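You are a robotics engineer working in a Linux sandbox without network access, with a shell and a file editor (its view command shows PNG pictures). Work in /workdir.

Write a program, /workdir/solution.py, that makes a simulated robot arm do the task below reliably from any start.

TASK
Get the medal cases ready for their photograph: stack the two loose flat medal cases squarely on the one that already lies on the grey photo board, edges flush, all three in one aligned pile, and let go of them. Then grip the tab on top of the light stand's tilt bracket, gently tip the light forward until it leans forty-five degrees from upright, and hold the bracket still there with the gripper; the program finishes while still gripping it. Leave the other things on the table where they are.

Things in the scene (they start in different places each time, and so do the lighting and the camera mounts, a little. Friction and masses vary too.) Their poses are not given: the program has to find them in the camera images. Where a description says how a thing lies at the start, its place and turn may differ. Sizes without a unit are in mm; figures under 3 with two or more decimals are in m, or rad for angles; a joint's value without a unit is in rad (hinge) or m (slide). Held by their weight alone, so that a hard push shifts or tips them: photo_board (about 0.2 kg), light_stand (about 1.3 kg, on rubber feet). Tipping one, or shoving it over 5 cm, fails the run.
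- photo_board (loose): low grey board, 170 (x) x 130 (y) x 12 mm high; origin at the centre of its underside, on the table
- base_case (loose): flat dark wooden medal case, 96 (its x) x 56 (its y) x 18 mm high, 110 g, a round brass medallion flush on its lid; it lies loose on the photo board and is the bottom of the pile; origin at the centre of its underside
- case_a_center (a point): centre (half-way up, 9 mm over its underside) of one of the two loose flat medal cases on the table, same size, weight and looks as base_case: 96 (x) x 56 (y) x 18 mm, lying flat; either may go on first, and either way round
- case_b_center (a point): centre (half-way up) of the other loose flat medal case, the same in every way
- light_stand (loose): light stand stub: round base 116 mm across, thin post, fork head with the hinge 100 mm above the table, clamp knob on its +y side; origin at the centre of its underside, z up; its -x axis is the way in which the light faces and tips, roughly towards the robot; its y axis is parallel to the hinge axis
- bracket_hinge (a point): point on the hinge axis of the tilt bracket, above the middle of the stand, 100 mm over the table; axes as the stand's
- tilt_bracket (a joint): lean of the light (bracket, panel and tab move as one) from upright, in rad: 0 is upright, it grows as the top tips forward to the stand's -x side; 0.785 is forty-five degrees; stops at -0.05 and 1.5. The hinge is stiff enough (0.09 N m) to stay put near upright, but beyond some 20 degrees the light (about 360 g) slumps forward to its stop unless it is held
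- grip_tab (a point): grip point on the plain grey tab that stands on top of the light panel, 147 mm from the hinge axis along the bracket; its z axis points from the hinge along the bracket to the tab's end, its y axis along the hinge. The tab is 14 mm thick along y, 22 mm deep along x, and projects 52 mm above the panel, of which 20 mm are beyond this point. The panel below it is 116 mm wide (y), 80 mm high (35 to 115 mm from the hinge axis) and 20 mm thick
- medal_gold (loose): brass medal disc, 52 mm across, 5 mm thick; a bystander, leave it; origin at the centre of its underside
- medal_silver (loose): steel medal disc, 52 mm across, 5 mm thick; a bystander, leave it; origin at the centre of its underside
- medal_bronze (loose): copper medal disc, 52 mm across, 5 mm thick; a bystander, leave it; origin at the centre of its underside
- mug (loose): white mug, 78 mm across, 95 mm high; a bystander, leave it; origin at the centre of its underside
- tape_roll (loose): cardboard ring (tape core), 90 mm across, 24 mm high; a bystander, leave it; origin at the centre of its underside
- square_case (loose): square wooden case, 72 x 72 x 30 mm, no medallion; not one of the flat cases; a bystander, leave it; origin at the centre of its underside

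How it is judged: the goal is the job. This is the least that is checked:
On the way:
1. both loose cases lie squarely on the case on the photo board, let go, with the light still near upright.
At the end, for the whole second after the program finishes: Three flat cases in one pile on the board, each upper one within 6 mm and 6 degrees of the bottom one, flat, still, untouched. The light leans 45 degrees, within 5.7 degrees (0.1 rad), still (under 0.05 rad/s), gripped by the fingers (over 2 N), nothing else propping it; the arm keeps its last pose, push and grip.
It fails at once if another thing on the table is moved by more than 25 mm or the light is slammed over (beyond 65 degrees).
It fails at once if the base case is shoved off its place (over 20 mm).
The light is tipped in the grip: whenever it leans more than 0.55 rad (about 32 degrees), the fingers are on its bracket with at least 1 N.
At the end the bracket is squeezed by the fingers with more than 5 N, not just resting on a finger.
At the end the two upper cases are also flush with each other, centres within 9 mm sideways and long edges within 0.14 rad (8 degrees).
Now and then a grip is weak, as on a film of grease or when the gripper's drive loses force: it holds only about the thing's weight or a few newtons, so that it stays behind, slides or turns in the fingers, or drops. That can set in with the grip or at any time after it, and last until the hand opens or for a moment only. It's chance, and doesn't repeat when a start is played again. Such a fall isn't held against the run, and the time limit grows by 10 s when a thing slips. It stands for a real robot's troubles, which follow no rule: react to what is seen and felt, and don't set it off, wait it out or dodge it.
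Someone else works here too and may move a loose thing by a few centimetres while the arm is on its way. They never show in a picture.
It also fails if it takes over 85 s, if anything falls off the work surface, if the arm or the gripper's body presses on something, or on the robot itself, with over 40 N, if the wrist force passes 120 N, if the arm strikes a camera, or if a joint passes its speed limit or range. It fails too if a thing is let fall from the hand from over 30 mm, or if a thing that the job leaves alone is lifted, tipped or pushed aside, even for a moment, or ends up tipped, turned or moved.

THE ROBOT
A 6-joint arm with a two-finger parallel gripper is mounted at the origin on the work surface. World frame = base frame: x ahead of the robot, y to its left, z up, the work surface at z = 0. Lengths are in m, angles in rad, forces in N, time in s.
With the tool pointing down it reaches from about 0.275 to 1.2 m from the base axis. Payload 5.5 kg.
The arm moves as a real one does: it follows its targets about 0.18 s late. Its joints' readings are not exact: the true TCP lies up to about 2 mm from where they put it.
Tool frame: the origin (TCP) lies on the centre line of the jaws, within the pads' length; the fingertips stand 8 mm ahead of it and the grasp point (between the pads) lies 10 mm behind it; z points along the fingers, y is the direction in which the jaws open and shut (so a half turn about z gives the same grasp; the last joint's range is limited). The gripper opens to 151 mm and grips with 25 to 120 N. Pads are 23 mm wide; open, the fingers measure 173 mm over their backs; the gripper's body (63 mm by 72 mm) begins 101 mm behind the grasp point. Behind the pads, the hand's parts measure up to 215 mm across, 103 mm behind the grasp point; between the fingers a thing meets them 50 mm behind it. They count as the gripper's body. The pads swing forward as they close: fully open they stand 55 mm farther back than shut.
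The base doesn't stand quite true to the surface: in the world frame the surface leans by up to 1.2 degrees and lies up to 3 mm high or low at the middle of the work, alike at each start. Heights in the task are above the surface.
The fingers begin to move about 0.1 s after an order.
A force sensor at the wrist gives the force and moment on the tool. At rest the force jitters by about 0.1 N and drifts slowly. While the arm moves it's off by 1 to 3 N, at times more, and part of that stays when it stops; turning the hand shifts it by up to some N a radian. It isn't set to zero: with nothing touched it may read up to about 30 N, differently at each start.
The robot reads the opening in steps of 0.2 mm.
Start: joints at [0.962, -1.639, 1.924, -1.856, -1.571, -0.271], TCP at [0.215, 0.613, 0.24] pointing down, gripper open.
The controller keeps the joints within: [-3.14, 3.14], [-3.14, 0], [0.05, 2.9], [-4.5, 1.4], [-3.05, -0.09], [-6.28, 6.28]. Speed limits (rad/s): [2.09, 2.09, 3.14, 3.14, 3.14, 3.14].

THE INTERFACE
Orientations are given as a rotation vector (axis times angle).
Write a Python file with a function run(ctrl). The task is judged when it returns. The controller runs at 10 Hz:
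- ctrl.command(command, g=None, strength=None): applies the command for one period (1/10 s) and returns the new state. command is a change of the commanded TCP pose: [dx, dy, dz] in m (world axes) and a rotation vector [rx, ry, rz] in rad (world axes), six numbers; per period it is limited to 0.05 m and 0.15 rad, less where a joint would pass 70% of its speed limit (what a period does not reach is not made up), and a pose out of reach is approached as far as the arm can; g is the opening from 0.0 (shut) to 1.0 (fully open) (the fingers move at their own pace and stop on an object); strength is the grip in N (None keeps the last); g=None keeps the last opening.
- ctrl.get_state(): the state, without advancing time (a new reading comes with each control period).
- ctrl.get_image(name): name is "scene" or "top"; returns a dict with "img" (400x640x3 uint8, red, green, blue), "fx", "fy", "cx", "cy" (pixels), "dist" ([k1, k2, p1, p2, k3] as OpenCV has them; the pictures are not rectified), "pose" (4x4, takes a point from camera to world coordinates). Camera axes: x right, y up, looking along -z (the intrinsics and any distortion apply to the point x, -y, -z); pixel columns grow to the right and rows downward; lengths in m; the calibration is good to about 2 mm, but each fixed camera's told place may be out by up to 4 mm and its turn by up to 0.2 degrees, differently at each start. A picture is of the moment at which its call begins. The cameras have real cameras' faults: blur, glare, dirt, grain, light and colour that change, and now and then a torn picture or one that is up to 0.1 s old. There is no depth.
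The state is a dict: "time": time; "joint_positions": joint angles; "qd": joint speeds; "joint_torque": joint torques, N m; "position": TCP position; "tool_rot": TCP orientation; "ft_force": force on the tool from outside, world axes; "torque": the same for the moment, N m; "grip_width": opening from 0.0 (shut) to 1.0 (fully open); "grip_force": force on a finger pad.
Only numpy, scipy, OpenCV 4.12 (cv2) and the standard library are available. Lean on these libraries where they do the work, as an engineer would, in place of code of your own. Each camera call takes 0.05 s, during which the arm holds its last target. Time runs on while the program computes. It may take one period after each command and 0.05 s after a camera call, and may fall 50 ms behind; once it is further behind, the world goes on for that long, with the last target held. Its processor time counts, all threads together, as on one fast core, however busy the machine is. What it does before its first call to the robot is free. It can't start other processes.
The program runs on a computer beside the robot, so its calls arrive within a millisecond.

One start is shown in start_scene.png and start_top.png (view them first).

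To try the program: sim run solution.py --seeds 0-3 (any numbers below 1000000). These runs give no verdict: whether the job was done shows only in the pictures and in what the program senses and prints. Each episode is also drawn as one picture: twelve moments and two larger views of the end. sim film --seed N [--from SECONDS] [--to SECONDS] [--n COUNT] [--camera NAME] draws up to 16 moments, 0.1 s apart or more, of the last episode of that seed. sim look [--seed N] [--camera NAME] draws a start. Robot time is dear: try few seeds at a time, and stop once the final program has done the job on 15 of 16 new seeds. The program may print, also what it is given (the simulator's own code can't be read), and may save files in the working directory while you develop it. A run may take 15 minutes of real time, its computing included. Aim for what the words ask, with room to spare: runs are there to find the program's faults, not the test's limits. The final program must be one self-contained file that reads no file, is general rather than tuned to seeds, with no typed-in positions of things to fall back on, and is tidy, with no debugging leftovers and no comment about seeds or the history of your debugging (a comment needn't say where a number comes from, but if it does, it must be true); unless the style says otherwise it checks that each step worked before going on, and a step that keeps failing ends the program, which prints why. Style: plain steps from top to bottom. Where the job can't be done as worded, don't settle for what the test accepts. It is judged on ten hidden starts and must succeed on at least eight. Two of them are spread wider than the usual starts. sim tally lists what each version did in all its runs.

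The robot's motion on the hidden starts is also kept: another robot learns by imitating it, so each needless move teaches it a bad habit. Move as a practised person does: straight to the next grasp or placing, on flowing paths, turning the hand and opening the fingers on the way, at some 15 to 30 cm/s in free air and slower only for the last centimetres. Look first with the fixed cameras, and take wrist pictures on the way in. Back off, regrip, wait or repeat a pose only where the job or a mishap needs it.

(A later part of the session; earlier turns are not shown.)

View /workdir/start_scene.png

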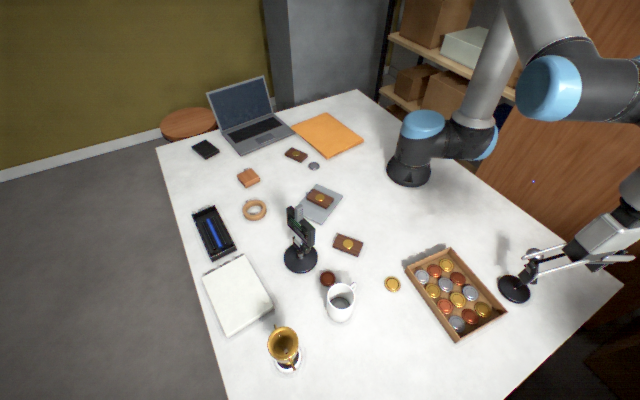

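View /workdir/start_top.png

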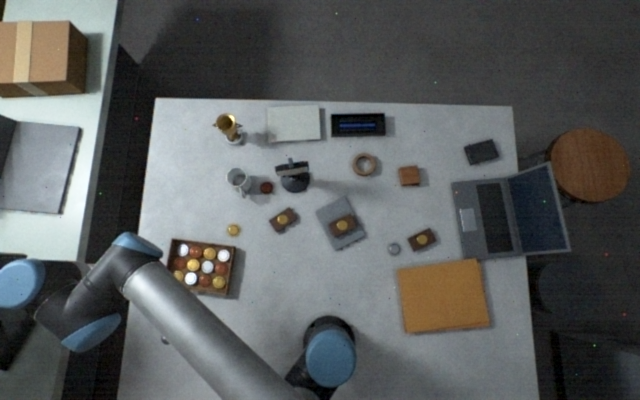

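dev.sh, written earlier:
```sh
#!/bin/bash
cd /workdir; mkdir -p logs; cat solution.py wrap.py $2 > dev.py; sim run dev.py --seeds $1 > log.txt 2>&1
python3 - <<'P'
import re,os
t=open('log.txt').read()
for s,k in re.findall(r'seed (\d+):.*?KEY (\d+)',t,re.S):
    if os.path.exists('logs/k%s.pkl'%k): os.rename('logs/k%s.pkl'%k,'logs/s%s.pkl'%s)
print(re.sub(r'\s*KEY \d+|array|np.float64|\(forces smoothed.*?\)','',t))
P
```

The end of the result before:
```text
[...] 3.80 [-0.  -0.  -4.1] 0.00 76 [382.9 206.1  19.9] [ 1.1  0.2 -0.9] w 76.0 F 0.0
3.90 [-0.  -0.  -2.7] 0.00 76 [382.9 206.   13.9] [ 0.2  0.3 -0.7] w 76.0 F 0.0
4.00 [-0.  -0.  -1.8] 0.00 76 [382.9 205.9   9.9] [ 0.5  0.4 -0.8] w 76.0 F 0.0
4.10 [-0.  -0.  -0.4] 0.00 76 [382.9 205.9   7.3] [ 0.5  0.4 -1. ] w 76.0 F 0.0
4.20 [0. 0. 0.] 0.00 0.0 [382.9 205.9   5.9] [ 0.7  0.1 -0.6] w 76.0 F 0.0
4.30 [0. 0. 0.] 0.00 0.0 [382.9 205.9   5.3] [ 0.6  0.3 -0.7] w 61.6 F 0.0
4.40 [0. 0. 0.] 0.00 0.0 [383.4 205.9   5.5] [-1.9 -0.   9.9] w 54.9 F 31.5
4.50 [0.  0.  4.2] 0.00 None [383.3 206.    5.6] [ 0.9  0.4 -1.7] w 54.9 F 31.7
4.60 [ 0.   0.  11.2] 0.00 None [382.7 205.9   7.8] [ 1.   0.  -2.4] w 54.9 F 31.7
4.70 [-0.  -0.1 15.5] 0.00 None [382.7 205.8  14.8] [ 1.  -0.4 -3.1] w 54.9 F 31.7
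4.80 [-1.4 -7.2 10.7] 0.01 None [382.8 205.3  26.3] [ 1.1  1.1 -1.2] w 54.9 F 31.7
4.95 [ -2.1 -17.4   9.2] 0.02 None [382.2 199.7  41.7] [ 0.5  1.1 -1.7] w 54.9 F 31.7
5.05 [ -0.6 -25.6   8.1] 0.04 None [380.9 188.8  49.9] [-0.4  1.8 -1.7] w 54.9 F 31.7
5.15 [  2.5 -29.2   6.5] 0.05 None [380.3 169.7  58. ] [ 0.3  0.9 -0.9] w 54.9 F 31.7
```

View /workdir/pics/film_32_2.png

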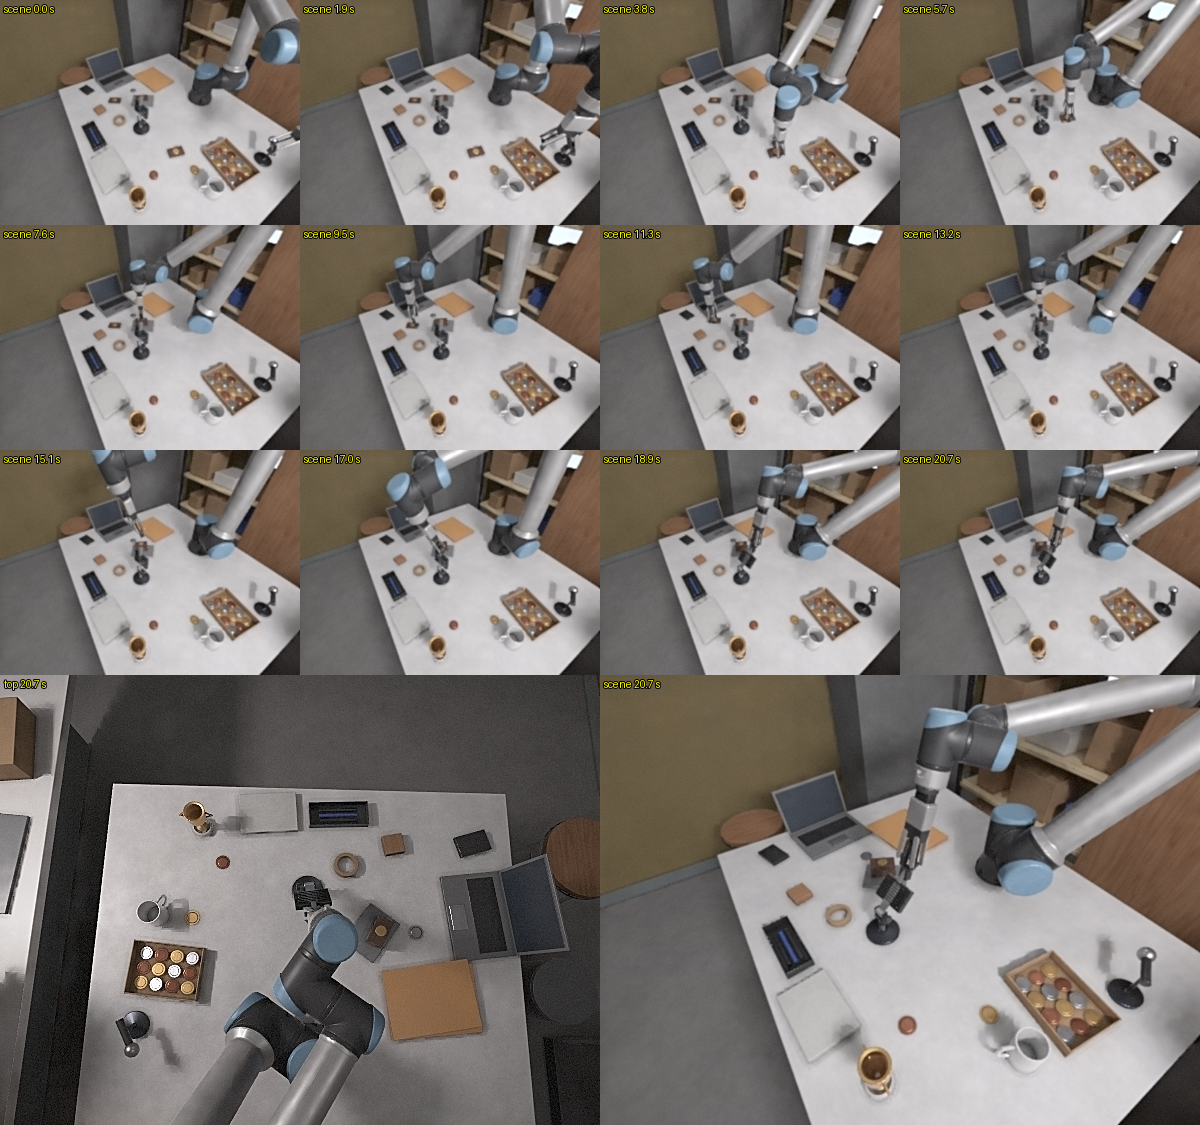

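```bash
cd /workdir; cat > t4.py <<'E'
from solution import *
import solution as S
import pickle,time
np.set_printoptions(precision=3,suppress=True,linewidth=200)
class C:
    def __init__(s,d): s.d=d;s.i=0
    def get_state(s): return s.d['state']
    def get_image(s,n): s.i+=1;return s.d[n][s.i%4]
D=[];T=[]
for s in range(20):
    r=Robot(C(pickle.load(open('data/s%02d.pkl'%s,'rb'))));t=Table(r);t.survey();T.append(t)
    vs=list(t.views.values());row=[]
    for th in [t.stand]+t.pile+t.loose:
        a,b=th.at(th.pose),th.at(th.pose);fit(vs[:1],[a]);fit(vs[1:],[b]);row.append(((b.pose-a.pose)[:4]*[1e3,1e3,57.3,57.3]))
    D.append(row)
    if s in (9,12):
        vs=[t.look(n,3) for n in CAMERAS]
        for m in search(vs, Thing(mug_rim_shape, [0, 0], [0.01] * 2), work_area_cells(.112), MUG_HEIGHT, 0.057, count=10):
            w=[looks_white(v,m) for v in vs];p=m.pose.copy();fit(vs,[m]);print(s,p,m.pose,w,round(m.support,2))
D=np.array(D);print('scene-top',np.median(D,0),D.std(0),sep='\n')
# shared panel geometry
def setg(g):
    S.PANEL=box([g[1]-g[0],g[2],g[4]-g[3]],x=(g[0]+g[1])/2,z=g[3]);S.PANEL_FACE=box([0,g[5],g[7]-g[6]],x=g[8],z=g[6])[[0,1,3,2]]
g=np.array([-.015,.005,.116,.035,.115,.107,.0375,.1125,-.016])
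for it in range(3):
    setg(g);H=0;bb=0
    for t in T:
        vs=list(t.views.values());fit(vs,[t.stand]);E=[Edges(v,stand_shape(t.stand.pose),1.5) for v in vs]
        def f(x):
            setg(g+x[4:]);V=vertices(stand_shape(t.stand.pose+x[:4]));return np.concatenate([e.misfit(V)*e.trust for e in E])
        r0=f(np.zeros(13));J=np.array([(f(np.eye(13)[i]*1e-5)-r0)/1e-5 for i in range(13)]).T;setg(g)
        w=1/(1+(r0/.4)**2);A=J.T@(J*w[:,None]);b=J.T@(w*r0);K=A[4:,:4]@np.linalg.inv(A[:4,:4]);H=H+A[4:,4:]-K@A[:4,4:];bb=bb+b[4:]-K@b[:4]
    g=g-np.linalg.solve(H+np.eye(9)*1e5,bb);print(g*1e3)
setg(g);D=[]
for t in T:
    vs=list(t.views.values());th=t.stand;a,b=th.at(th.pose),th.at(th.pose);fit(vs[:1],[a]);fit(vs[1:],[b]);D.append(((b.pose-a.pose)[:4]*[1e3,1e3,57.3,57.3]))
print(np.median(D,0),np.std(D,0))
E
OMP_NUM_THREADS=1 python3 t4.py
cat > t5.py <<'E'
from solution import *
import pickle,sys
np.set_printoptions(precision=1,suppress=True,linewidth=200)
o=[]
for s in sys.argv[1:]:
    L=pickle.load(open('logs/s%s.pkl'%s,'rb'));T=L['tab'];base=T['pile'][0];row=[]
    for n in CAMERAS:
        best=None
        for nn,st,im in L['img'][::-1][:9]:
            if nn!=n: continue
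            class C:
                def get_state(s): return st
            v=View([im],T['corr'][n]);v.hide(Robot(C()).solids()+[a for a,k in stand_shape(T['stand'] if st['grip_force']>5 else [*T['stand'][:3],.1])[1:4]])
            th=Thing(lambda p:[(box([.096,.056,.054],z=-.054)@case_frame(p)[1].T+case_frame(p)[0],DARK),case_shape(p)[1]],base+[0,0,0,.036,0,0],FLAT_CASE);sh=th.shape_of(th.pose);fit([v],[th])
            if best is None or th.shown>best[0].shown+.05: best=th,v,im
        if best is None: row.append(np.zeros((392,392,3),np.uint8));continue
        th,v,im=best;print(s,n,(th.pose-base)[:3]*[1e3,1e3,57.3],round(th.shown,2),round(th.support,2),end=' | ')
        c=np.round(v.project(above_table(*base[:2],.04)));k=8;h=24
        p=cv2.getRectSubPix(im['img'],(2*h+1,2*h+1),tuple(map(float,c))).astype(float);p=cv2.resize((255*np.clip(p/np.percentile(p,97),0,1)**.8).astype(np.uint8),None,fx=k,fy=k,interpolation=cv2.INTER_CUBIC)
        for u in v.project(sh[0][0]): cv2.circle(p,np.round((u-c+h+.5)*k-.5).astype(int).tolist(),2,(0,255,0),-1)
        cv2.putText(p,s,(5,20),0,.7,(255,0,0),2);row.append(p)
    print();o.append(np.hstack(row))
while len(o)%2: o.append(o[0]*0)
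cv2.imwrite('pics/a.png',np.vstack([np.hstack(o[i:i+2]) for i in range(0,len(o),2)])[...,::-1])
E
python3 t5.py 0 1 2 3
```

View /workdir/pics/a.png

```text
9 [0.795 0.425] [0.793 0.421] [np.True_, np.False_] 0.37
9 [0.783 0.386] [0.781 0.384] [np.False_, np.True_] 0.36
9 [0.747 0.322] [0.749 0.32 ] [np.True_, np.True_] 0.27
9 [ 0.456 -0.011] [ 0.455 -0.011] [np.True_, np.False_] 0.27
9 [0.614 0.001] [0.615 0.003] [np.False_, np.False_] 0.31
9 [0.45  0.068] [0.452 0.069] [np.False_, np.False_] 0.35
9 [0.499 0.48 ] [0.498 0.476] [np.True_, np.True_] 0.37
9 [ 0.535 -0.162] [ 0.537 -0.163] [np.False_, np.False_] 0.21
9 [0.496 0.401] [0.498 0.404] [np.True_, np.True_] 0.29
9 [0.668 0.053] [0.669 0.053] [np.False_, np.False_] 0.35
12 [0.771 0.38 ] [0.772 0.381] [np.False_, np.True_] 0.36
12 [ 0.481 -0.026] [ 0.479 -0.026] [np.False_, np.False_] 0.31
12 [0.596 0.092] [0.597 0.093] [np.False_, np.False_] 0.24
12 [0.656 0.31 ] [0.657 0.312] [np.True_, np.True_] 0.3
12 [0.508 0.289] [0.507 0.288] [np.False_, np.False_] 0.23
12 [ 0.511 -0.274] [ 0.506 -0.274] [np.False_, np.False_] 0.24
12 [ 0.744 -0.513] [ 0.746 -0.515] [np.False_, np.False_] 0.2
12 [ 0.465 -0.071] [ 0.467 -0.071] [np.False_, np.False_] 0.28
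12 [0.511 0.023] [0.51  0.024] [np.True_, np.False_] 0.29
12 [0.314 0.437] [0.314 0.441] [np.False_, np.False_] 0.27
scene-top
[[ 0.192  0.154 -1.734  0.049]
 [-0.382 -0.396  0.186  0.   ]
 [-0.17  -0.171  0.175  0.   ]
 [ 0.066  0.06  -0.056  0.   ]]
[[0.444 0.266 1.493 0.412]
 [0.407 0.559 1.532 0.   ]
 [0.216 0.319 0.437 0.   ]
 [0.292 0.349 0.571 0.   ]]
[-14.585   4.933 113.579  36.98  114.982 105.875  36.594 113.766 -15.904]
[-14.36    4.835 113.308  37.446 115.095 105.036  36.278 114.229 -15.869]
[-14.29    4.815 113.203  37.58  115.025 104.381  36.109 114.335 -15.86 ]
[ 0.024  0.379 -0.186  0.002] [0.396 0.365 1.    0.361]
0 top [ 0.2 -0.2  0.8] 1.0 0.78 | 0 scene [-0.   0.4 -0.6] 1.0 1.0 | 
1 top [-1.3  1.5 -1.7] 1.0 0.74 | 1 scene [-1.3  1.2 -0.7] 1.0 0.9 | 
2 top [-0.1  0.7  3.8] 0.99 0.58 | 2 scene [ 1.   1.1 -0.1] 0.85 1.0 | 
3 top [-0.8  1.3  0.5] 1.0 0.88 | 3 scene [-0.1  1.   0. ] 1.0 0.93 |
```

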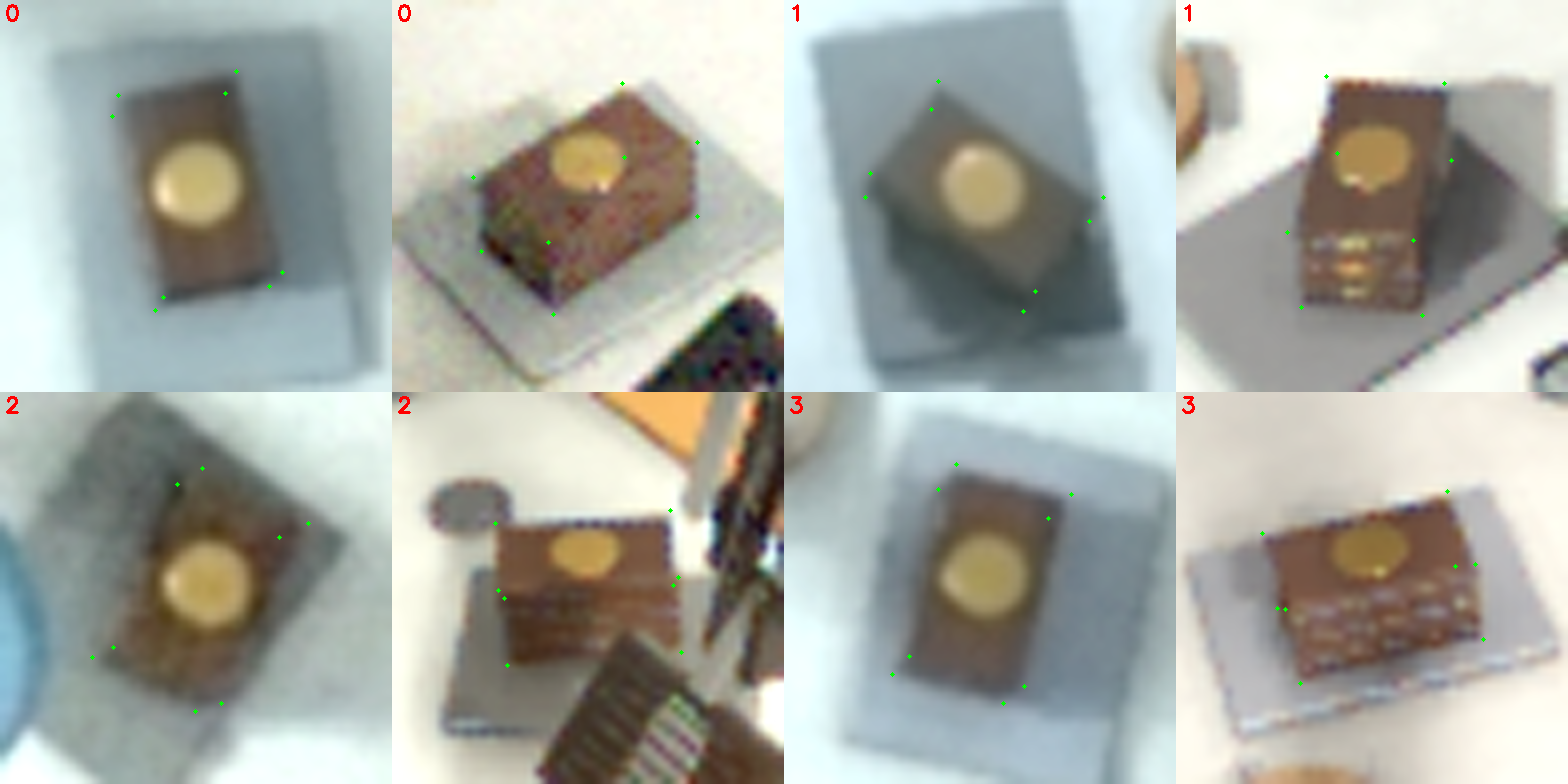

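```bash
cd /workdir; python3 - <<'E'
s=open('solution.py').read()
def rep(a,b):
    global s
    assert s.count(a)==1,(s.count(a),a)
    s=s.replace(a,b)
rep('''        greys = [s["img"].astype(np.float32) @ np.float32([0.4, 0.45, 0.15]) for s in shots]
        self.grey = cv2.GaussianBlur(np.median(greys, axis=0) if len(greys) > 1 else greys[0], (0, 0), 0.6)
''','''        image = np.sort([s["img"] for s in shots], axis=0)[len(shots) // 2] if len(shots) > 1 else self.shot["img"]
        self.image = cv2.GaussianBlur(image.astype(np.float32), (0, 0), 0.6)
        self.grey = cv2.transform(self.image, WARM[None])
''')
rep('''        weights, pixels, normals, _ = view.outline(shape)''','''        weights, pixels, normals, parts = view.outline(shape)
        colours = np.array([WARM if kind == BRIGHT else COOL for _, kind in shape])[parts]''')
rep('''        profiles = sample(view.grey, pixels[:, None] + offsets[:, None] * normals[:, None])
''','''        profiles = sample(view.image, pixels[:, None] + offsets[:, None] * normals[:, None])
        profiles = (profiles * colours[:, None]).sum(2)
''')
rep('''

def sample(''','''# Mixes of red, green and blue: brass stands out from wood in the first, wood from grey in the second.
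WARM, COOL = np.float32([0.4, 0.45, 0.15]), np.float32([-0.2, 0.6, 0.6])


def sample(''')
rep("PANEL = box([0.020, 0.116, 0.080], x=-0.005, z=0.035)","PANEL = box([0.019, 0.1135, 0.0775], x=-0.0048, z=0.0375)    # its rounded edges make it look smaller")
rep("box([0, 0.107, 0.075], x=-0.016, z=0.0375)","box([0, 0.105, 0.078], x=-0.016, z=0.036)")
rep("FINAL_PITCH = 0.3 ","FINAL_PITCH = 0.25")
rep('''        rims = search(views, Thing(mug_rim_shape, [0, 0], [0.01] * 2), cells, MUG_HEIGHT, 0.057, count=10)
''','''        rims = search([top], Thing(mug_rim_shape, [0, 0], [0.01] * 2), work_area_cells(0.28), MUG_HEIGHT, 0.141, count=12)
''')
rep("views = _, scene =","views = top, scene =")
rep("(white_rims or rims)[:3]","(white_rims or rims)[:4]")
open('solution.py','w').write(s)
E
cat > t4.py <<'E'
from solution import *
import solution as S
import pickle,time
np.set_printoptions(precision=3,suppress=True,linewidth=200)
class C:
    def __init__(s,d): s.d=d;s.i=0
    def get_state(s): return s.d['state']
    def get_image(s,n): s.i+=1;return s.d[n][s.i%4]
DD=[pickle.load(open('data/s%02d.pkl'%s,'rb')) for s in range(20)]
for cool in ([.4,.45,.15],[0,.5,.5],[-.2,.6,.6],[-.5,.8,.7],[-.4,1.1,.3],[-1,1,1]):
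  S.COOL=np.float32(cool);D=[];M=[];sup=[]
  for d in DD:
    r=Robot(C(d));t=Table(r);t.survey();M.append([*t.mug.pose,t.mug.support]);
    vs=[t.look(n) for n in CAMERAS];row=[]
    for th in [t.stand]+t.pile+t.loose:
        a,b=th.at(th.pose),th.at(th.pose);fit(vs[:1],[a]);fit(vs[1:],[b]);row.append(np.r_[(b.pose-a.pose)[:3]*[1e3,1e3,57.3],a.support,b.support]);vs[1].hide(t.tall_solids())
    D.append(row)
  D=np.array(D);print(cool);print(np.c_[D.mean(0),D.std(0)].round(2))
  if cool[0]==-.2: print(np.array(M).T)
E
OMP_NUM_THREADS=1 python3 t4.py
```

```text
[0.4, 0.45, 0.15]
[[ 0.07  0.19 -0.07  0.89  0.94  0.47  0.32  1.05  0.04  0.06]
 [-0.29 -0.36  0.25  0.71  0.97  0.36  0.51  1.16  0.07  0.04]
 [-0.07 -0.23 -0.02  0.9   0.92  0.25  0.36  0.4   0.08  0.09]
 [ 0.07  0.13  0.    0.95  0.89  0.29  0.41  0.41  0.05  0.07]]
[0, 0.5, 0.5]
[[ 0.06  0.21 -0.05  0.89  0.94  0.45  0.3   1.08  0.04  0.06]
 [-0.23 -0.27  0.35  0.72  0.97  0.36  0.55  1.09  0.07  0.03]
 [-0.08 -0.22 -0.05  0.9   0.93  0.26  0.42  0.43  0.08  0.08]
 [ 0.14  0.07 -0.04  0.96  0.89  0.31  0.45  0.55  0.04  0.07]]
[-0.2, 0.6, 0.6]
[[ 0.04  0.17 -0.04  0.89  0.94  0.47  0.31  1.11  0.04  0.06]
 [-0.23 -0.21  0.27  0.73  0.98  0.33  0.58  1.13  0.07  0.03]
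 [-0.09 -0.24  0.01  0.9   0.93  0.27  0.39  0.4   0.08  0.08]
 [ 0.1   0.07  0.02  0.96  0.89  0.3   0.45  0.54  0.04  0.08]]
[[0.58  0.476 0.45  0.445 0.459 0.505 0.469 0.505 0.527 0.498 0.444 0.495 0.587 0.561 0.614 0.449 0.509 0.571 0.563 0.528]
 [0.42  0.508 0.54  0.383 0.474 0.418 0.511 0.51  0.356 0.474 0.464 0.322 0.342 0.396 0.402 0.475 0.442 0.344 0.406 0.41 ]
 [0.566 0.574 0.488 0.583 0.775 0.598 0.873 0.812 0.508 0.405 0.697 0.514 0.53  0.697 0.573 0.712 0.602 0.701 0.533 0.6  ]]
[-0.5, 0.8, 0.7]
[[ 0.05  0.19 -0.02  0.89  0.94  0.49  0.3   1.13  0.04  0.06]
 [-0.25 -0.17  0.3   0.74  0.98  0.34  0.58  1.05  0.07  0.02]
 [-0.13 -0.22 -0.05  0.9   0.94  0.28  0.43  0.44  0.07  0.08]
 [ 0.03  0.07  0.02  0.96  0.89  0.34  0.46  0.7   0.04  0.09]]
[-0.4, 1.1, 0.3]
[[ 0.05  0.2  -0.02  0.89  0.94  0.46  0.33  1.1   0.04  0.06]
 [-0.25 -0.27  0.25  0.73  0.98  0.36  0.59  1.1   0.07  0.03]
 [-0.11 -0.25 -0.04  0.91  0.93  0.26  0.36  0.32  0.08  0.09]
 [ 0.07  0.11 -0.01  0.95  0.89  0.32  0.42  0.65  0.05  0.08]]
[-1, 1, 1]
[[ 0.05  0.18 -0.04  0.89  0.94  0.5   0.31  1.15  0.04  0.06]
 [-0.24 -0.1   0.16  0.76  0.99  0.33  0.66  1.13  0.07  0.02]
 [-0.14 -0.28 -0.03  0.92  0.93  0.3   0.48  0.51  0.07  0.09]
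 [ 0.04  0.08  0.06  0.95  0.89  0.36  0.46  0.84  0.05  0.09]]
```

```bash
cd /workdir; python3 - <<'E'
s=open('solution.py').read()
def rep(a,b):
    global s
    assert s.count(a)==1,(s.count(a),a)
    s=s.replace(a,b)
rep('''        image = np.sort([s["img"] for s in shots], axis=0)[len(shots) // 2] if len(shots) > 1 else self.shot["img"]
        self.image = cv2.GaussianBlur(image.astype(np.float32), (0, 0), 0.6)
        self.grey = cv2.transform(self.image, WARM[None])
''','''        greys = [cv2.transform(s["img"].astype(np.float32), GREY_MIX) for s in shots]
        self.grey = cv2.GaussianBlur(np.median(greys, axis=0) if len(greys) > 1 else greys[0], (0, 0), 0.6)
''')
rep('''        weights, pixels, normals, parts = view.outline(shape)
        colours = np.array([WARM if kind == BRIGHT else COOL for _, kind in shape])[parts]''','''        weights, pixels, normals, _ = view.outline(shape)''')
rep('''        profiles = sample(view.image, pixels[:, None] + offsets[:, None] * normals[:, None])
        profiles = (profiles * colours[:, None]).sum(2)
''','''        profiles = sample(view.grey, pixels[:, None] + offsets[:, None] * normals[:, None])
''')
rep('''# Mixes of red, green and blue: brass stands out from wood in the first, wood from grey in the second.
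WARM, COOL = np.float32([0.4, 0.45, 0.15]), np.float32([-0.2, 0.6, 0.6])
''','''GREY_MIX = np.float32([[0.4, 0.45, 0.15]])
''')
open('solution.py','w').write(s)
E
./dev.sh 12-19 | grep -v drawn
```

```text
seed 12: ran (19.98 s, 0.68 s of it while the program computed)
  peaks : {'wrist_N': 10.62, 'joint_speed': 0.54}
  printed:
    stand [0.6426 0.1082 0.4972 0.1795] mug [0.5875 0.3419] cases [([ 0.4656, -0.083 ,  3.0503]), ([ 0.4782, -0.3542,  1.09  ]), ([0.4688, 0.3124, 1.7143])]
    0.0 3.78 arrived pile err [0. 0. 0.] 18 open 116
    4.08 6.98 arrived pile err [0. 0. 0.] 24 open 95
       touch True 0.5 F 11.3
    7.68 9.88 arrived pile err [-1.5  1.9 -1.8] 3 open 76
    10.18 12.38 arrived pile err [-1.4  2.  -1.6] 7 open 55
       touch True 0.9 F 10.5
    12.98 15.68 arrived pile err [-1.2  0.8 -0.8] 4 open 54
    done: the cases are stacked and the light is held at 45 degrees
    end 18.68 [0.6431 0.1085 0.4786 0.776 ] 0.72 0.92 grip 30.0 12.9
seed 13: ran (19.16 s, 0.81 s of it while the program computed)
  peaks : {'wrist_N': 13.6, 'joint_speed': 0.3}; upsets: ['case_a was moved 32 mm at 2.7 s']
  printed:
    stand [0.6108 0.2185 0.2688 0.1531] mug [0.5606 0.3964] cases [([ 0.4299, -0.0156,  2.942 ]), ([0.4615, 0.1383, 2.8685]), ([ 0.4445, -0.2511,  2.0359])]
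       2.91 scene RUMOUR [0.4615 0.1383 2.8684 0.018 ] [-0.0173 -0.0267  0.0049  0.    ] 0.8 1.0
       3.06 scene MOVED [0.4615 0.1383 2.8684 0.018 ] [-0.0173 -0.0267  0.0053  0.    ] 0.8 1.0
    0.0 4.41 arrived pile err [0. 0. 0.] 20 open 76
    4.71 6.36 arrived pile err [0. 0. 0.] 23 open 55
       touch True 0.6 F 13.8
    7.06 9.06 arrived pile err [-0.2  0.9 -0.2] 3 open 76
    9.36 11.46 arrived pile err [-0.1  0.9 -0.3] 7 open 55
       touch True 1.0 F 12.0
    12.06 14.76 arrived pile err [-0.3 -0.1  1.4] 3 open 54
    done: the cases are stacked and the light is held at 45 degrees
    end 17.86 [0.6107 0.2187 0.271  0.7745] 0.72 0.94 grip 29.7 12.9
seed 14: ran (35.01 s, 1.71 s of it while the program computed)
  peaks : {'wrist_N': 84.2, 'joint_speed': 0.4}
  printed:
    stand [0.6512 0.1737 0.4393 0.1752] mug [0.6139 0.402 ] cases [([ 0.4252, -0.135 ,  0.41  ]), ([0.386 , 0.1748, 1.6868]), ([ 0.6001, -0.2765,  1.82  ])]
    0.0 4.21 arrived pile err [0. 0. 0.] 19 open 76
    4.51 6.96 arrived pile err [0. 0. 0.] 23 open 55
       touch True 0.3 F 11.4
    7.66 10.01 arrived pile err [-1.   2.1  0.3] 3 open 76
    10.31 12.66 arrived pile err [-1.   2.1 -0. ] 7 open 55
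       touch True 0.6 F 14.8
       13.76 scene RUMOUR [ 0.4253 -0.1351  0.4085  0.066 ] [-0.0045  0.0009 -0.0322  0.    ] 0.73 1.0
       13.91 scene MOVED [ 0.4253 -0.1351  0.4085  0.066 ] [-0.004   0.0011 -0.0308  0.    ] 0.84 0.97
    13.36 14.36 gave up pile err [-4.   1.1 -1.8] 2 open 54
    the top case is not flush
       14.76 scene RUMOUR [ 0.4243 -0.133   0.4084  0.048 ] [-0.0119 -0.0179 -0.0173  0.    ] 0.98 0.98
       14.91 scene MOVED [ 0.4243 -0.133   0.4084  0.048 ] [-0.0118 -0.0179 -0.0184  0.    ] 0.89 0.98
    14.36 15.36 gave up pile err [-12.8 -15.8  -1.1] 2 open 76
    the top case is not flush
    15.36 17.41 arrived pile err [0. 0. 0.] 24 open 76
    17.71 18.91 touched pile err [0. 0. 0.] 26 open 55
       19.51 scene RUMOUR [ 0.4253 -0.1351  0.4075  0.048 ] [-0.0074 -0.0151 -0.0438  0.    ] 0.82 0.92
       19.51 scene RUMOUR [ 0.4125 -0.1509  0.39    0.048 ] [ 0.0043  0.0003 -0.0183  0.    ] 0.8 0.97
       19.66 scene MOVED [ 0.4253 -0.1351  0.4075  0.048 ] [-0.008  -0.0154 -0.0402  0.    ] 0.82 0.97
       19.66 scene MOVED [ 0.4125 -0.1509  0.39    0.048 ] [ 0.0043  0.0003 -0.0177  0.    ] 0.82 0.97
    19.11 20.11 gave up pile err [ -8.  -15.4  -2.3] 2 open 76
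    the top case is not flush
       21.21 scene RUMOUR [ 0.4253 -0.1351  0.4075  0.03  ] [-0.0158 -0.0322 -0.0488  0.    ] 0.78 0.69
    20.11 22.16 arrived pile err [0. 0. 0.] 26 open 76
       22.91 scene RUMOUR [ 0.4253 -0.1351  0.4075  0.03  ] [ 0.003  -0.0033 -0.0053  0.    ] 0.51 0.8
       23.06 scene MOVED [ 0.4253 -0.1351  0.4075  0.03  ] [ 0.0028 -0.0033 -0.0048  0.    ] 0.65 0.77
    22.46 23.86 touched pile err [0. 0. 0.] 3 open 55
       24.46 scene RUMOUR [ 0.4282 -0.1386  0.402   0.048 ] [ 0.0046 -0.0092 -0.0173  0.    ] 0.86 0.92
       24.46 scene RUMOUR [ 0.4174 -0.1505  0.3674  0.048 ] [ 0.0149  0.0019 -0.0085  0.    ] 0.83 0.78
       24.61 scene MOVED [ 0.4282 -0.1386  0.402   0.048 ] [ 0.0045 -0.0094 -0.0201  0.    ] 0.89 0.97
       24.61 scene MOVED [ 0.4174 -0.1505  0.3674  0.048 ] [0.0151 0.0022 0.002  0.    ] 0.91 0.98
    24.06 25.06 gave up pile err [ 4.5 -9.4 -1.2] 2 open 76
    the top case is not flush
    25.06 27.11 arrived pile err [0. 0. 0.] 3 open 76
    missed the case
       27.81 scene RUMOUR [ 0.4282 -0.1386  0.402   0.03  ] [-0.006   0.0193 -0.0138  0.    ] 0.71 0.77
       27.81 scene MOVED [ 0.4282 -0.1386  0.402   0.03  ] [-0.0062  0.0193 -0.013   0.    ] 0.71 0.75
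       27.81 scene RUMOUR [ 0.4326 -0.148   0.3758  0.048 ] [-0.0101 -0.0051  0.0022  0.    ] 0.33 0.67
    27.81 29.56 gave up pile err [0. 0. 0.] 3 open 76
    29.56 32.85 arrived pile err [0. 0. 0.] 3 open 76
    stopped: lost sight of a case
    end 32.85 [ 0.422  -0.1187  0.3807  0.0302  0.0152  0.0169] 1.0 0.59 grip 0.0 76.0
seed 15: ran (20.81 s, 0.66 s of it while the program computed)
  peaks : {'wrist_N': 12.97, 'joint_speed': 0.56}
  printed:
    stand [0.5609 0.1803 0.0379 0.1781] mug [0.4485 0.4752] cases [([ 0.4596, -0.0478,  1.1646]), ([0.5418, 0.3552, 2.7709]), ([ 0.442 , -0.3656,  2.7332])]
    0.0 3.86 arrived pile err [0. 0. 0.] 18 open 76
    4.16 7.31 arrived pile err [0. 0. 0.] 25 open 55
       touch True 0.5 F 12.1
    8.01 10.46 arrived pile err [ 0.   2.2 -0.8] 4 open 76
    10.76 13.21 arrived pile err [-0.   2.2 -0.5] 9 open 55
       touch True 1.0 F 13.3
    13.81 16.51 arrived pile err [-1.7 -0.5 -0. ] 4 open 54
    done: the cases are stacked and the light is held at 45 degrees
    end 19.51 [0.561  0.1805 0.0415 0.7764] 0.78 0.96 grip 29.9 12.9
seed 16: ran (20.34 s, 0.74 s of it while the program computed)
  peaks : {'wrist_N': 9.03, 'joint_speed': 0.51}; upsets: ['case_a was moved 20 mm at 2.5 s']
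  printed:
    stand [0.6401 0.119  0.2046 0.0615] mug [0.5092 0.4421] cases [([ 0.4633, -0.0208,  2.6974]), ([0.5046, 0.274 , 2.4915]), ([ 0.5355, -0.2804,  1.3133])]
       1.44 scene RUMOUR [ 0.4633 -0.0208  2.6974  0.03  ] [-0.0003 -0.0003 -0.9485  0.    ] 1.0 1.0
       2.54 top RUMOUR [0.5046 0.274  2.4922 0.018 ] [ 0.0193 -0.0036  0.0093  0.    ] 1.0 0.86
       2.69 top MOVED [0.5046 0.274  2.4922 0.018 ] [ 0.0194 -0.0036  0.0051  0.    ] 0.96 0.87
    0.0 4.19 arrived pile err [0. 0. 0.] 6 open 76
    4.49 6.84 arrived pile err [0. 0. 0.] 9 open 55
       touch True 0.2 F 4.0
    7.54 9.74 arrived pile err [-1.1  1.2 -0.7] 3 open 76
    10.04 12.24 arrived pile err [-0.9  1.3 -0.6] 7 open 55
       touch True 0.1 F 2.5
    12.94 15.74 arrived pile err [-0.7  1.2 -0.4] 4 open 54
    done: the cases are stacked and the light is held at 45 degrees
    end 19.04 [0.6397 0.1192 0.1918 0.7727] 0.68 0.86 grip 29.9 12.9
seed 17: ran (20.21 s, 0.81 s of it while the program computed)
  peaks : {'wrist_N': 9.8, 'joint_speed': 0.5}
  printed:
    stand [ 0.5547 -0.0388 -0.7012  0.0885] mug [0.5718 0.3443] cases [([ 0.5025, -0.1899,  1.9593]), ([0.5488, 0.0962, 0.346 ]), ([ 0.4166, -0.3027,  2.4877])]
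    0.0 4.61 arrived pile err [0. 0. 0.] 20 open 76
    4.91 8.06 arrived pile err [0. 0. 0.] 26 open 55
       touch True 0.4 F 9.4
    8.76 10.51 arrived pile err [-1.5  2.1  0.9] 2 open 76
    10.81 12.56 arrived pile err [-1.2  1.8  1.1] 4 open 55
       touch True 0.2 F 4.0
    13.26 15.71 arrived pile err [-0.9  0.9  1.7] 4 open 54
    done: the cases are stacked and the light is held at 45 degrees
    end 18.91 [ 0.5544 -0.0385 -0.7089  0.7792] 0.74 0.99 grip 29.9 12.9
seed 18: ran (21.76 s, 0.76 s of it while the program computed)
  peaks : {'wrist_N': 10.03, 'joint_speed': 0.5}; upsets: ['case_a was moved 35 mm at 3.0 s']
  printed:
    stand [0.653  0.1358 0.0509 0.1275] mug [0.5634 0.4065] cases [([ 0.5031, -0.0634, -0.0088]), ([ 0.4933, -0.3966,  0.6127]), ([0.4169, 0.1081, 1.7836])]
       3.21 top RUMOUR [0.4169 0.1081 1.7834 0.018 ] [0.0302 0.0166 0.0006 0.    ] 1.0 0.82
       3.36 top MOVED [0.4169 0.1081 1.7834 0.018 ] [ 0.0303  0.0165 -0.0081  0.    ] 0.6 0.76
    0.0 4.71 arrived pile err [0. 0. 0.] 20 open 76
    5.01 7.26 arrived pile err [0. 0. 0.] 22 open 55
       touch True 0.4 F 10.5
    7.96 11.21 arrived pile err [-2.5  1.  -0.5] 6 open 76
    11.51 13.96 arrived pile err [-2.5  0.9 -0.6] 11 open 55
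       touch True 0.9 F 9.6
    14.56 17.26 arrived pile err [-1.9  1.1  0.4] 3 open 54
    done: the cases are stacked and the light is held at 45 degrees
    end 20.46 [0.6534 0.1357 0.0549 0.778 ] 0.72 0.88 grip 30.2 12.9
seed 19: ran (19.97 s, 0.82 s of it while the program computed)
  peaks : {'wrist_N': 12.4, 'joint_speed': 0.33}
  printed:
    stand [0.6274 0.1972 0.2153 0.0182] mug [0.5279 0.4103] cases [([0.4964, 0.06  , 2.9517]), ([0.487 , 0.3058, 2.5663]), ([ 0.4775, -0.2223,  1.5955])]
    0.0 3.92 arrived pile err [0. 0. 0.] 18 open 116
    4.22 6.58 arrived pile err [0. 0. 0.] 22 open 95
       touch True 0.6 F 12.8
    7.28 9.47 arrived pile err [-1.2  1.9 -0.5] 3 open 76
    9.78 12.12 arrived pile err [-1.2  2.  -0.4] 8 open 55
       touch True 0.8 F 8.0
    12.72 15.28 arrived pile err [1.8 1.4 0.4] 4 open 54
    done: the cases are stacked and the light is held at 45 degrees
    end 18.68 [0.6268 0.1974 0.1963 0.764 ] 0.74 0.86 grip 29.6 12.9
8 run
```

```bash
cd /workdir; cat > t6.py <<'E'
from solution import *
import pickle,sys
np.set_printoptions(precision=1,suppress=True,linewidth=200)
R=[]
for s in sys.argv[1:]:
    L=pickle.load(open('logs/s%s.pkl'%s,'rb'));res={}
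    for t,i,nv,th in L['fits']:
        if nv==2 and len(th)==5: base=th[2][0]
        if nv==1 and len(th[0][0])==6 and t<15.5:
            p,sh,su=th[0]
            if np.hypot(*(p-base)[:2])<.008 and sh>.6 and su>.7: res.setdefault((round((p[3]-.03)/.018),L['img'][i][0]),[]).append((p-base)[:3]*[1e3,1e3,57.3])
    row=[np.median(res[k,n],0) if (k,n) in res else np.full(3,np.nan) for k in range(3) for n in CAMERAS];R.append(row);print(s,base[:3]*[100,100,57.3],*row)
print(*np.nanmean(R,0));print(*np.nanstd(R,0))
E
python3 t6.py 0 1 2 3 12 13 14 15 16 17 18 19; python3 tr.py 14 12.3 13.8; python3 - <<'E'
from solution import *
import pickle
L=pickle.load(open('logs/s14.pkl','rb'));o=[]
for n,st,im in L['img']:
    if n=='scene' and 11<st['time']<15.4:
        v=View([im],L['tab']['corr'][n]);c=np.round(v.project(above_table(.425,-.135,.04)))
        p=cv2.resize(cv2.getRectSubPix(im['img'],(49,49),tuple(c)),None,fx=8,fy=8,interpolation=cv2.INTER_CUBIC);cv2.putText(p,'%.1f'%st['time'],(5,20),0,.7,(255,0,0),2);o.append(p)
cv2.imwrite('pics/a.png',np.hstack(o[-6:-1])[...,::-1])
E
```

View /workdir/pics/a.png

```text
0 [45.7 -7.5 11.5] [ 0.2 -0.1  0.4] [-0.1  0.2 -0.6] [-0.6  0.7 -1.1] [-0.7  0.1 -1. ] [nan nan nan] [-0.5  0.9 -2.2]
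1 [53.6 -7.4 52.2] [nan nan nan] [-0.3 -0.1  0. ] [-0.2  2.  -0.4] [-1.2  0.9 -0.1] [nan nan nan] [-1.6  1.4 -0.9]
2 [ 40.1 -23.7 154.4] [nan nan nan] [-0.6 -0.9 -3.3] [-0.1  1.2 -3. ] [ 0.5  1.4 -1.9] [nan nan nan] [ 0.8  0.5 -3. ]
3 [ 52.5 -18.4 166.2] [-0.2 -0.1 -0.8] [ 0.5 -0.1  0.6] [ 0.1  2.2 -0.2] [ 0.1  0.6 -2. ] [nan nan nan] [-0.2  1.   0.4]
12 [ 46.6  -8.3 174.8] [ 0.1 -0.1 -1.1] [-0.1 -0.   0.5] [-0.9  1.9 -1.5] [-1.9  2.  -1.9] [nan nan nan] [-1.3  0.7 -0.8]
13 [ 43.   -1.6 168.6] [0.3 1.  1.1] [-0.2 -0.4 -0.2] [0.6 1.1 0.3] [-0.5  0.7 -0.1] [nan nan nan] [-0.3 -0.3  2.5]
14 [ 42.5 -13.5  23.5] [nan nan nan] [-0.1 -0.4 -0.4] [-0.5  2.4  0.5] [-1.1  1.9 -0.5] [nan nan nan] [-3.4  1.1 -1.6]
15 [46.  -4.8 66.7] [ 0.1  0.6 -0.4] [-0.1 -0.5 -0.2] [-0.1  2.4  0.2] [-0.   1.9 -1.1] [nan nan nan] [-1.7 -0.8 -0.3]
16 [ 46.3  -2.1 154.6] [nan nan nan] [ -0.3  -0.1 -54.4] [ -0.7   1.1 -55. ] [ -1.5   1.2 -55.1] [nan nan nan] [ -0.9   1.5 -55. ]
17 [ 50.3 -19.  112.3] [-0.4  0.4 -1.3] [nan nan nan] [-0.8  1.4  0.9] [nan nan nan] [-0.8  0.5  1.5] [nan nan nan]
18 [50.3 -6.3 -0.5] [nan nan nan] [-0.6 -0.1  0. ] [-2.3  1.2 -0.8] [-2.8  0.7 -0.2] [nan nan nan] [-1.8  0.8  1.3]
19 [ 49.6   6.  169.1] [0.2 0.3 0.3] [-0.3 -0.1 -0.5] [-1.3  2.3  0.4] [-1.3  1.8 -1.1] [nan nan nan] [1.6 1.2 0.6]
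[ 0.   0.3 -0.2] [-0.2 -0.2 -5.3] [-0.6  1.7 -5. ] [-1.   1.2 -5.9] [-0.8  0.5  1.5] [-0.8  0.7 -5.4]
[0.2 0.4 0.8] [ 0.3  0.3 15.6] [ 0.7  0.6 15.1] [ 0.9  0.6 15.6] [0. 0. 0.] [ 1.3  0.7 15.8]
12.36 [ 0.   0.  -3.7] 0.00 None [ 425.6 -134.8   70.5] [ 0.3  0.  -0.8] w 54.9 F 32.1
12.46 [ 0.   0.  -2.5] 0.00 None [ 425.3 -134.5   66. ] [ 0.5 -0.2 -1.3] w 54.9 F 32.1
12.56 [ 0.   0.  -1.6] 0.00 None [ 425.1 -134.4   62.6] [ 0.6 -0.4 -1.4] w 54.9 F 32.1
12.66 [ 0.   0.  -0.1] 0.00 None [ 425.1 -134.4   60.4] [ 0.3 -0.4 -1.1] w 54.9 F 32.1
12.76 [ 0.   0.  -0.5] 0.00 None [ 425.1 -134.3   59.2] [ 0.5  0.1 -1. ] w 54.9 F 32.1
12.86 [ 0.   0.  -0.5] 0.00 None [ 425.1 -134.4   58.5] [ 0.5  0.2 -0.9] w 54.9 F 32.1
12.96 [ 0.   0.  -0.5] 0.00 None [ 425.1 -134.4   57.9] [-0.2 -0.1 -0.2] w 54.9 F 32.1
13.06 [ 0.   0.  -0.5] 0.00 None [ 425.4 -134.6   57.8] [-2.4  2.  11.1] w 54.9 F 33.2
13.16 [0.  0.  1.4] 0.00 None [ 425.7 -134.8   57.8] [-2.7  2.4 13.8] w 54.9 F 33.4
13.26 [0. 0. 0.] 0.00 76 [ 425.5 -134.7   57.9] [ 0.7 -0.4  1.7] w 54.9 F 32.3
13.36 [0. 0. 0.] 0.00 76 [ 425.2 -134.5   57.9] [ 0.1 -0.1  0.4] w 69.0 F 0.0
13.46 [0.  0.  4.2] 0.00 None [ 425.1 -134.4   58.2] [ 0.1 -0.3 -0.4] w 76.0 F 0.0
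13.56 [-0.   0.1 11.2] 0.00 None [ 425.  -134.3   60.8] [ 0.2 -0.6 -1.5] w 76.0 F 0.0
13.66 [-0.3  3.6 17.8] 0.00 None [ 425. -134.   68.] [ 0.2 -0.5 -1.4] w 76.0 F 0.0
13.76 [-0.2 11.6 22.3] 0.01 None [ 425.  -131.7   81.2] [-0.8 -1.6 -1.2] w 76.0 F 0.0
```

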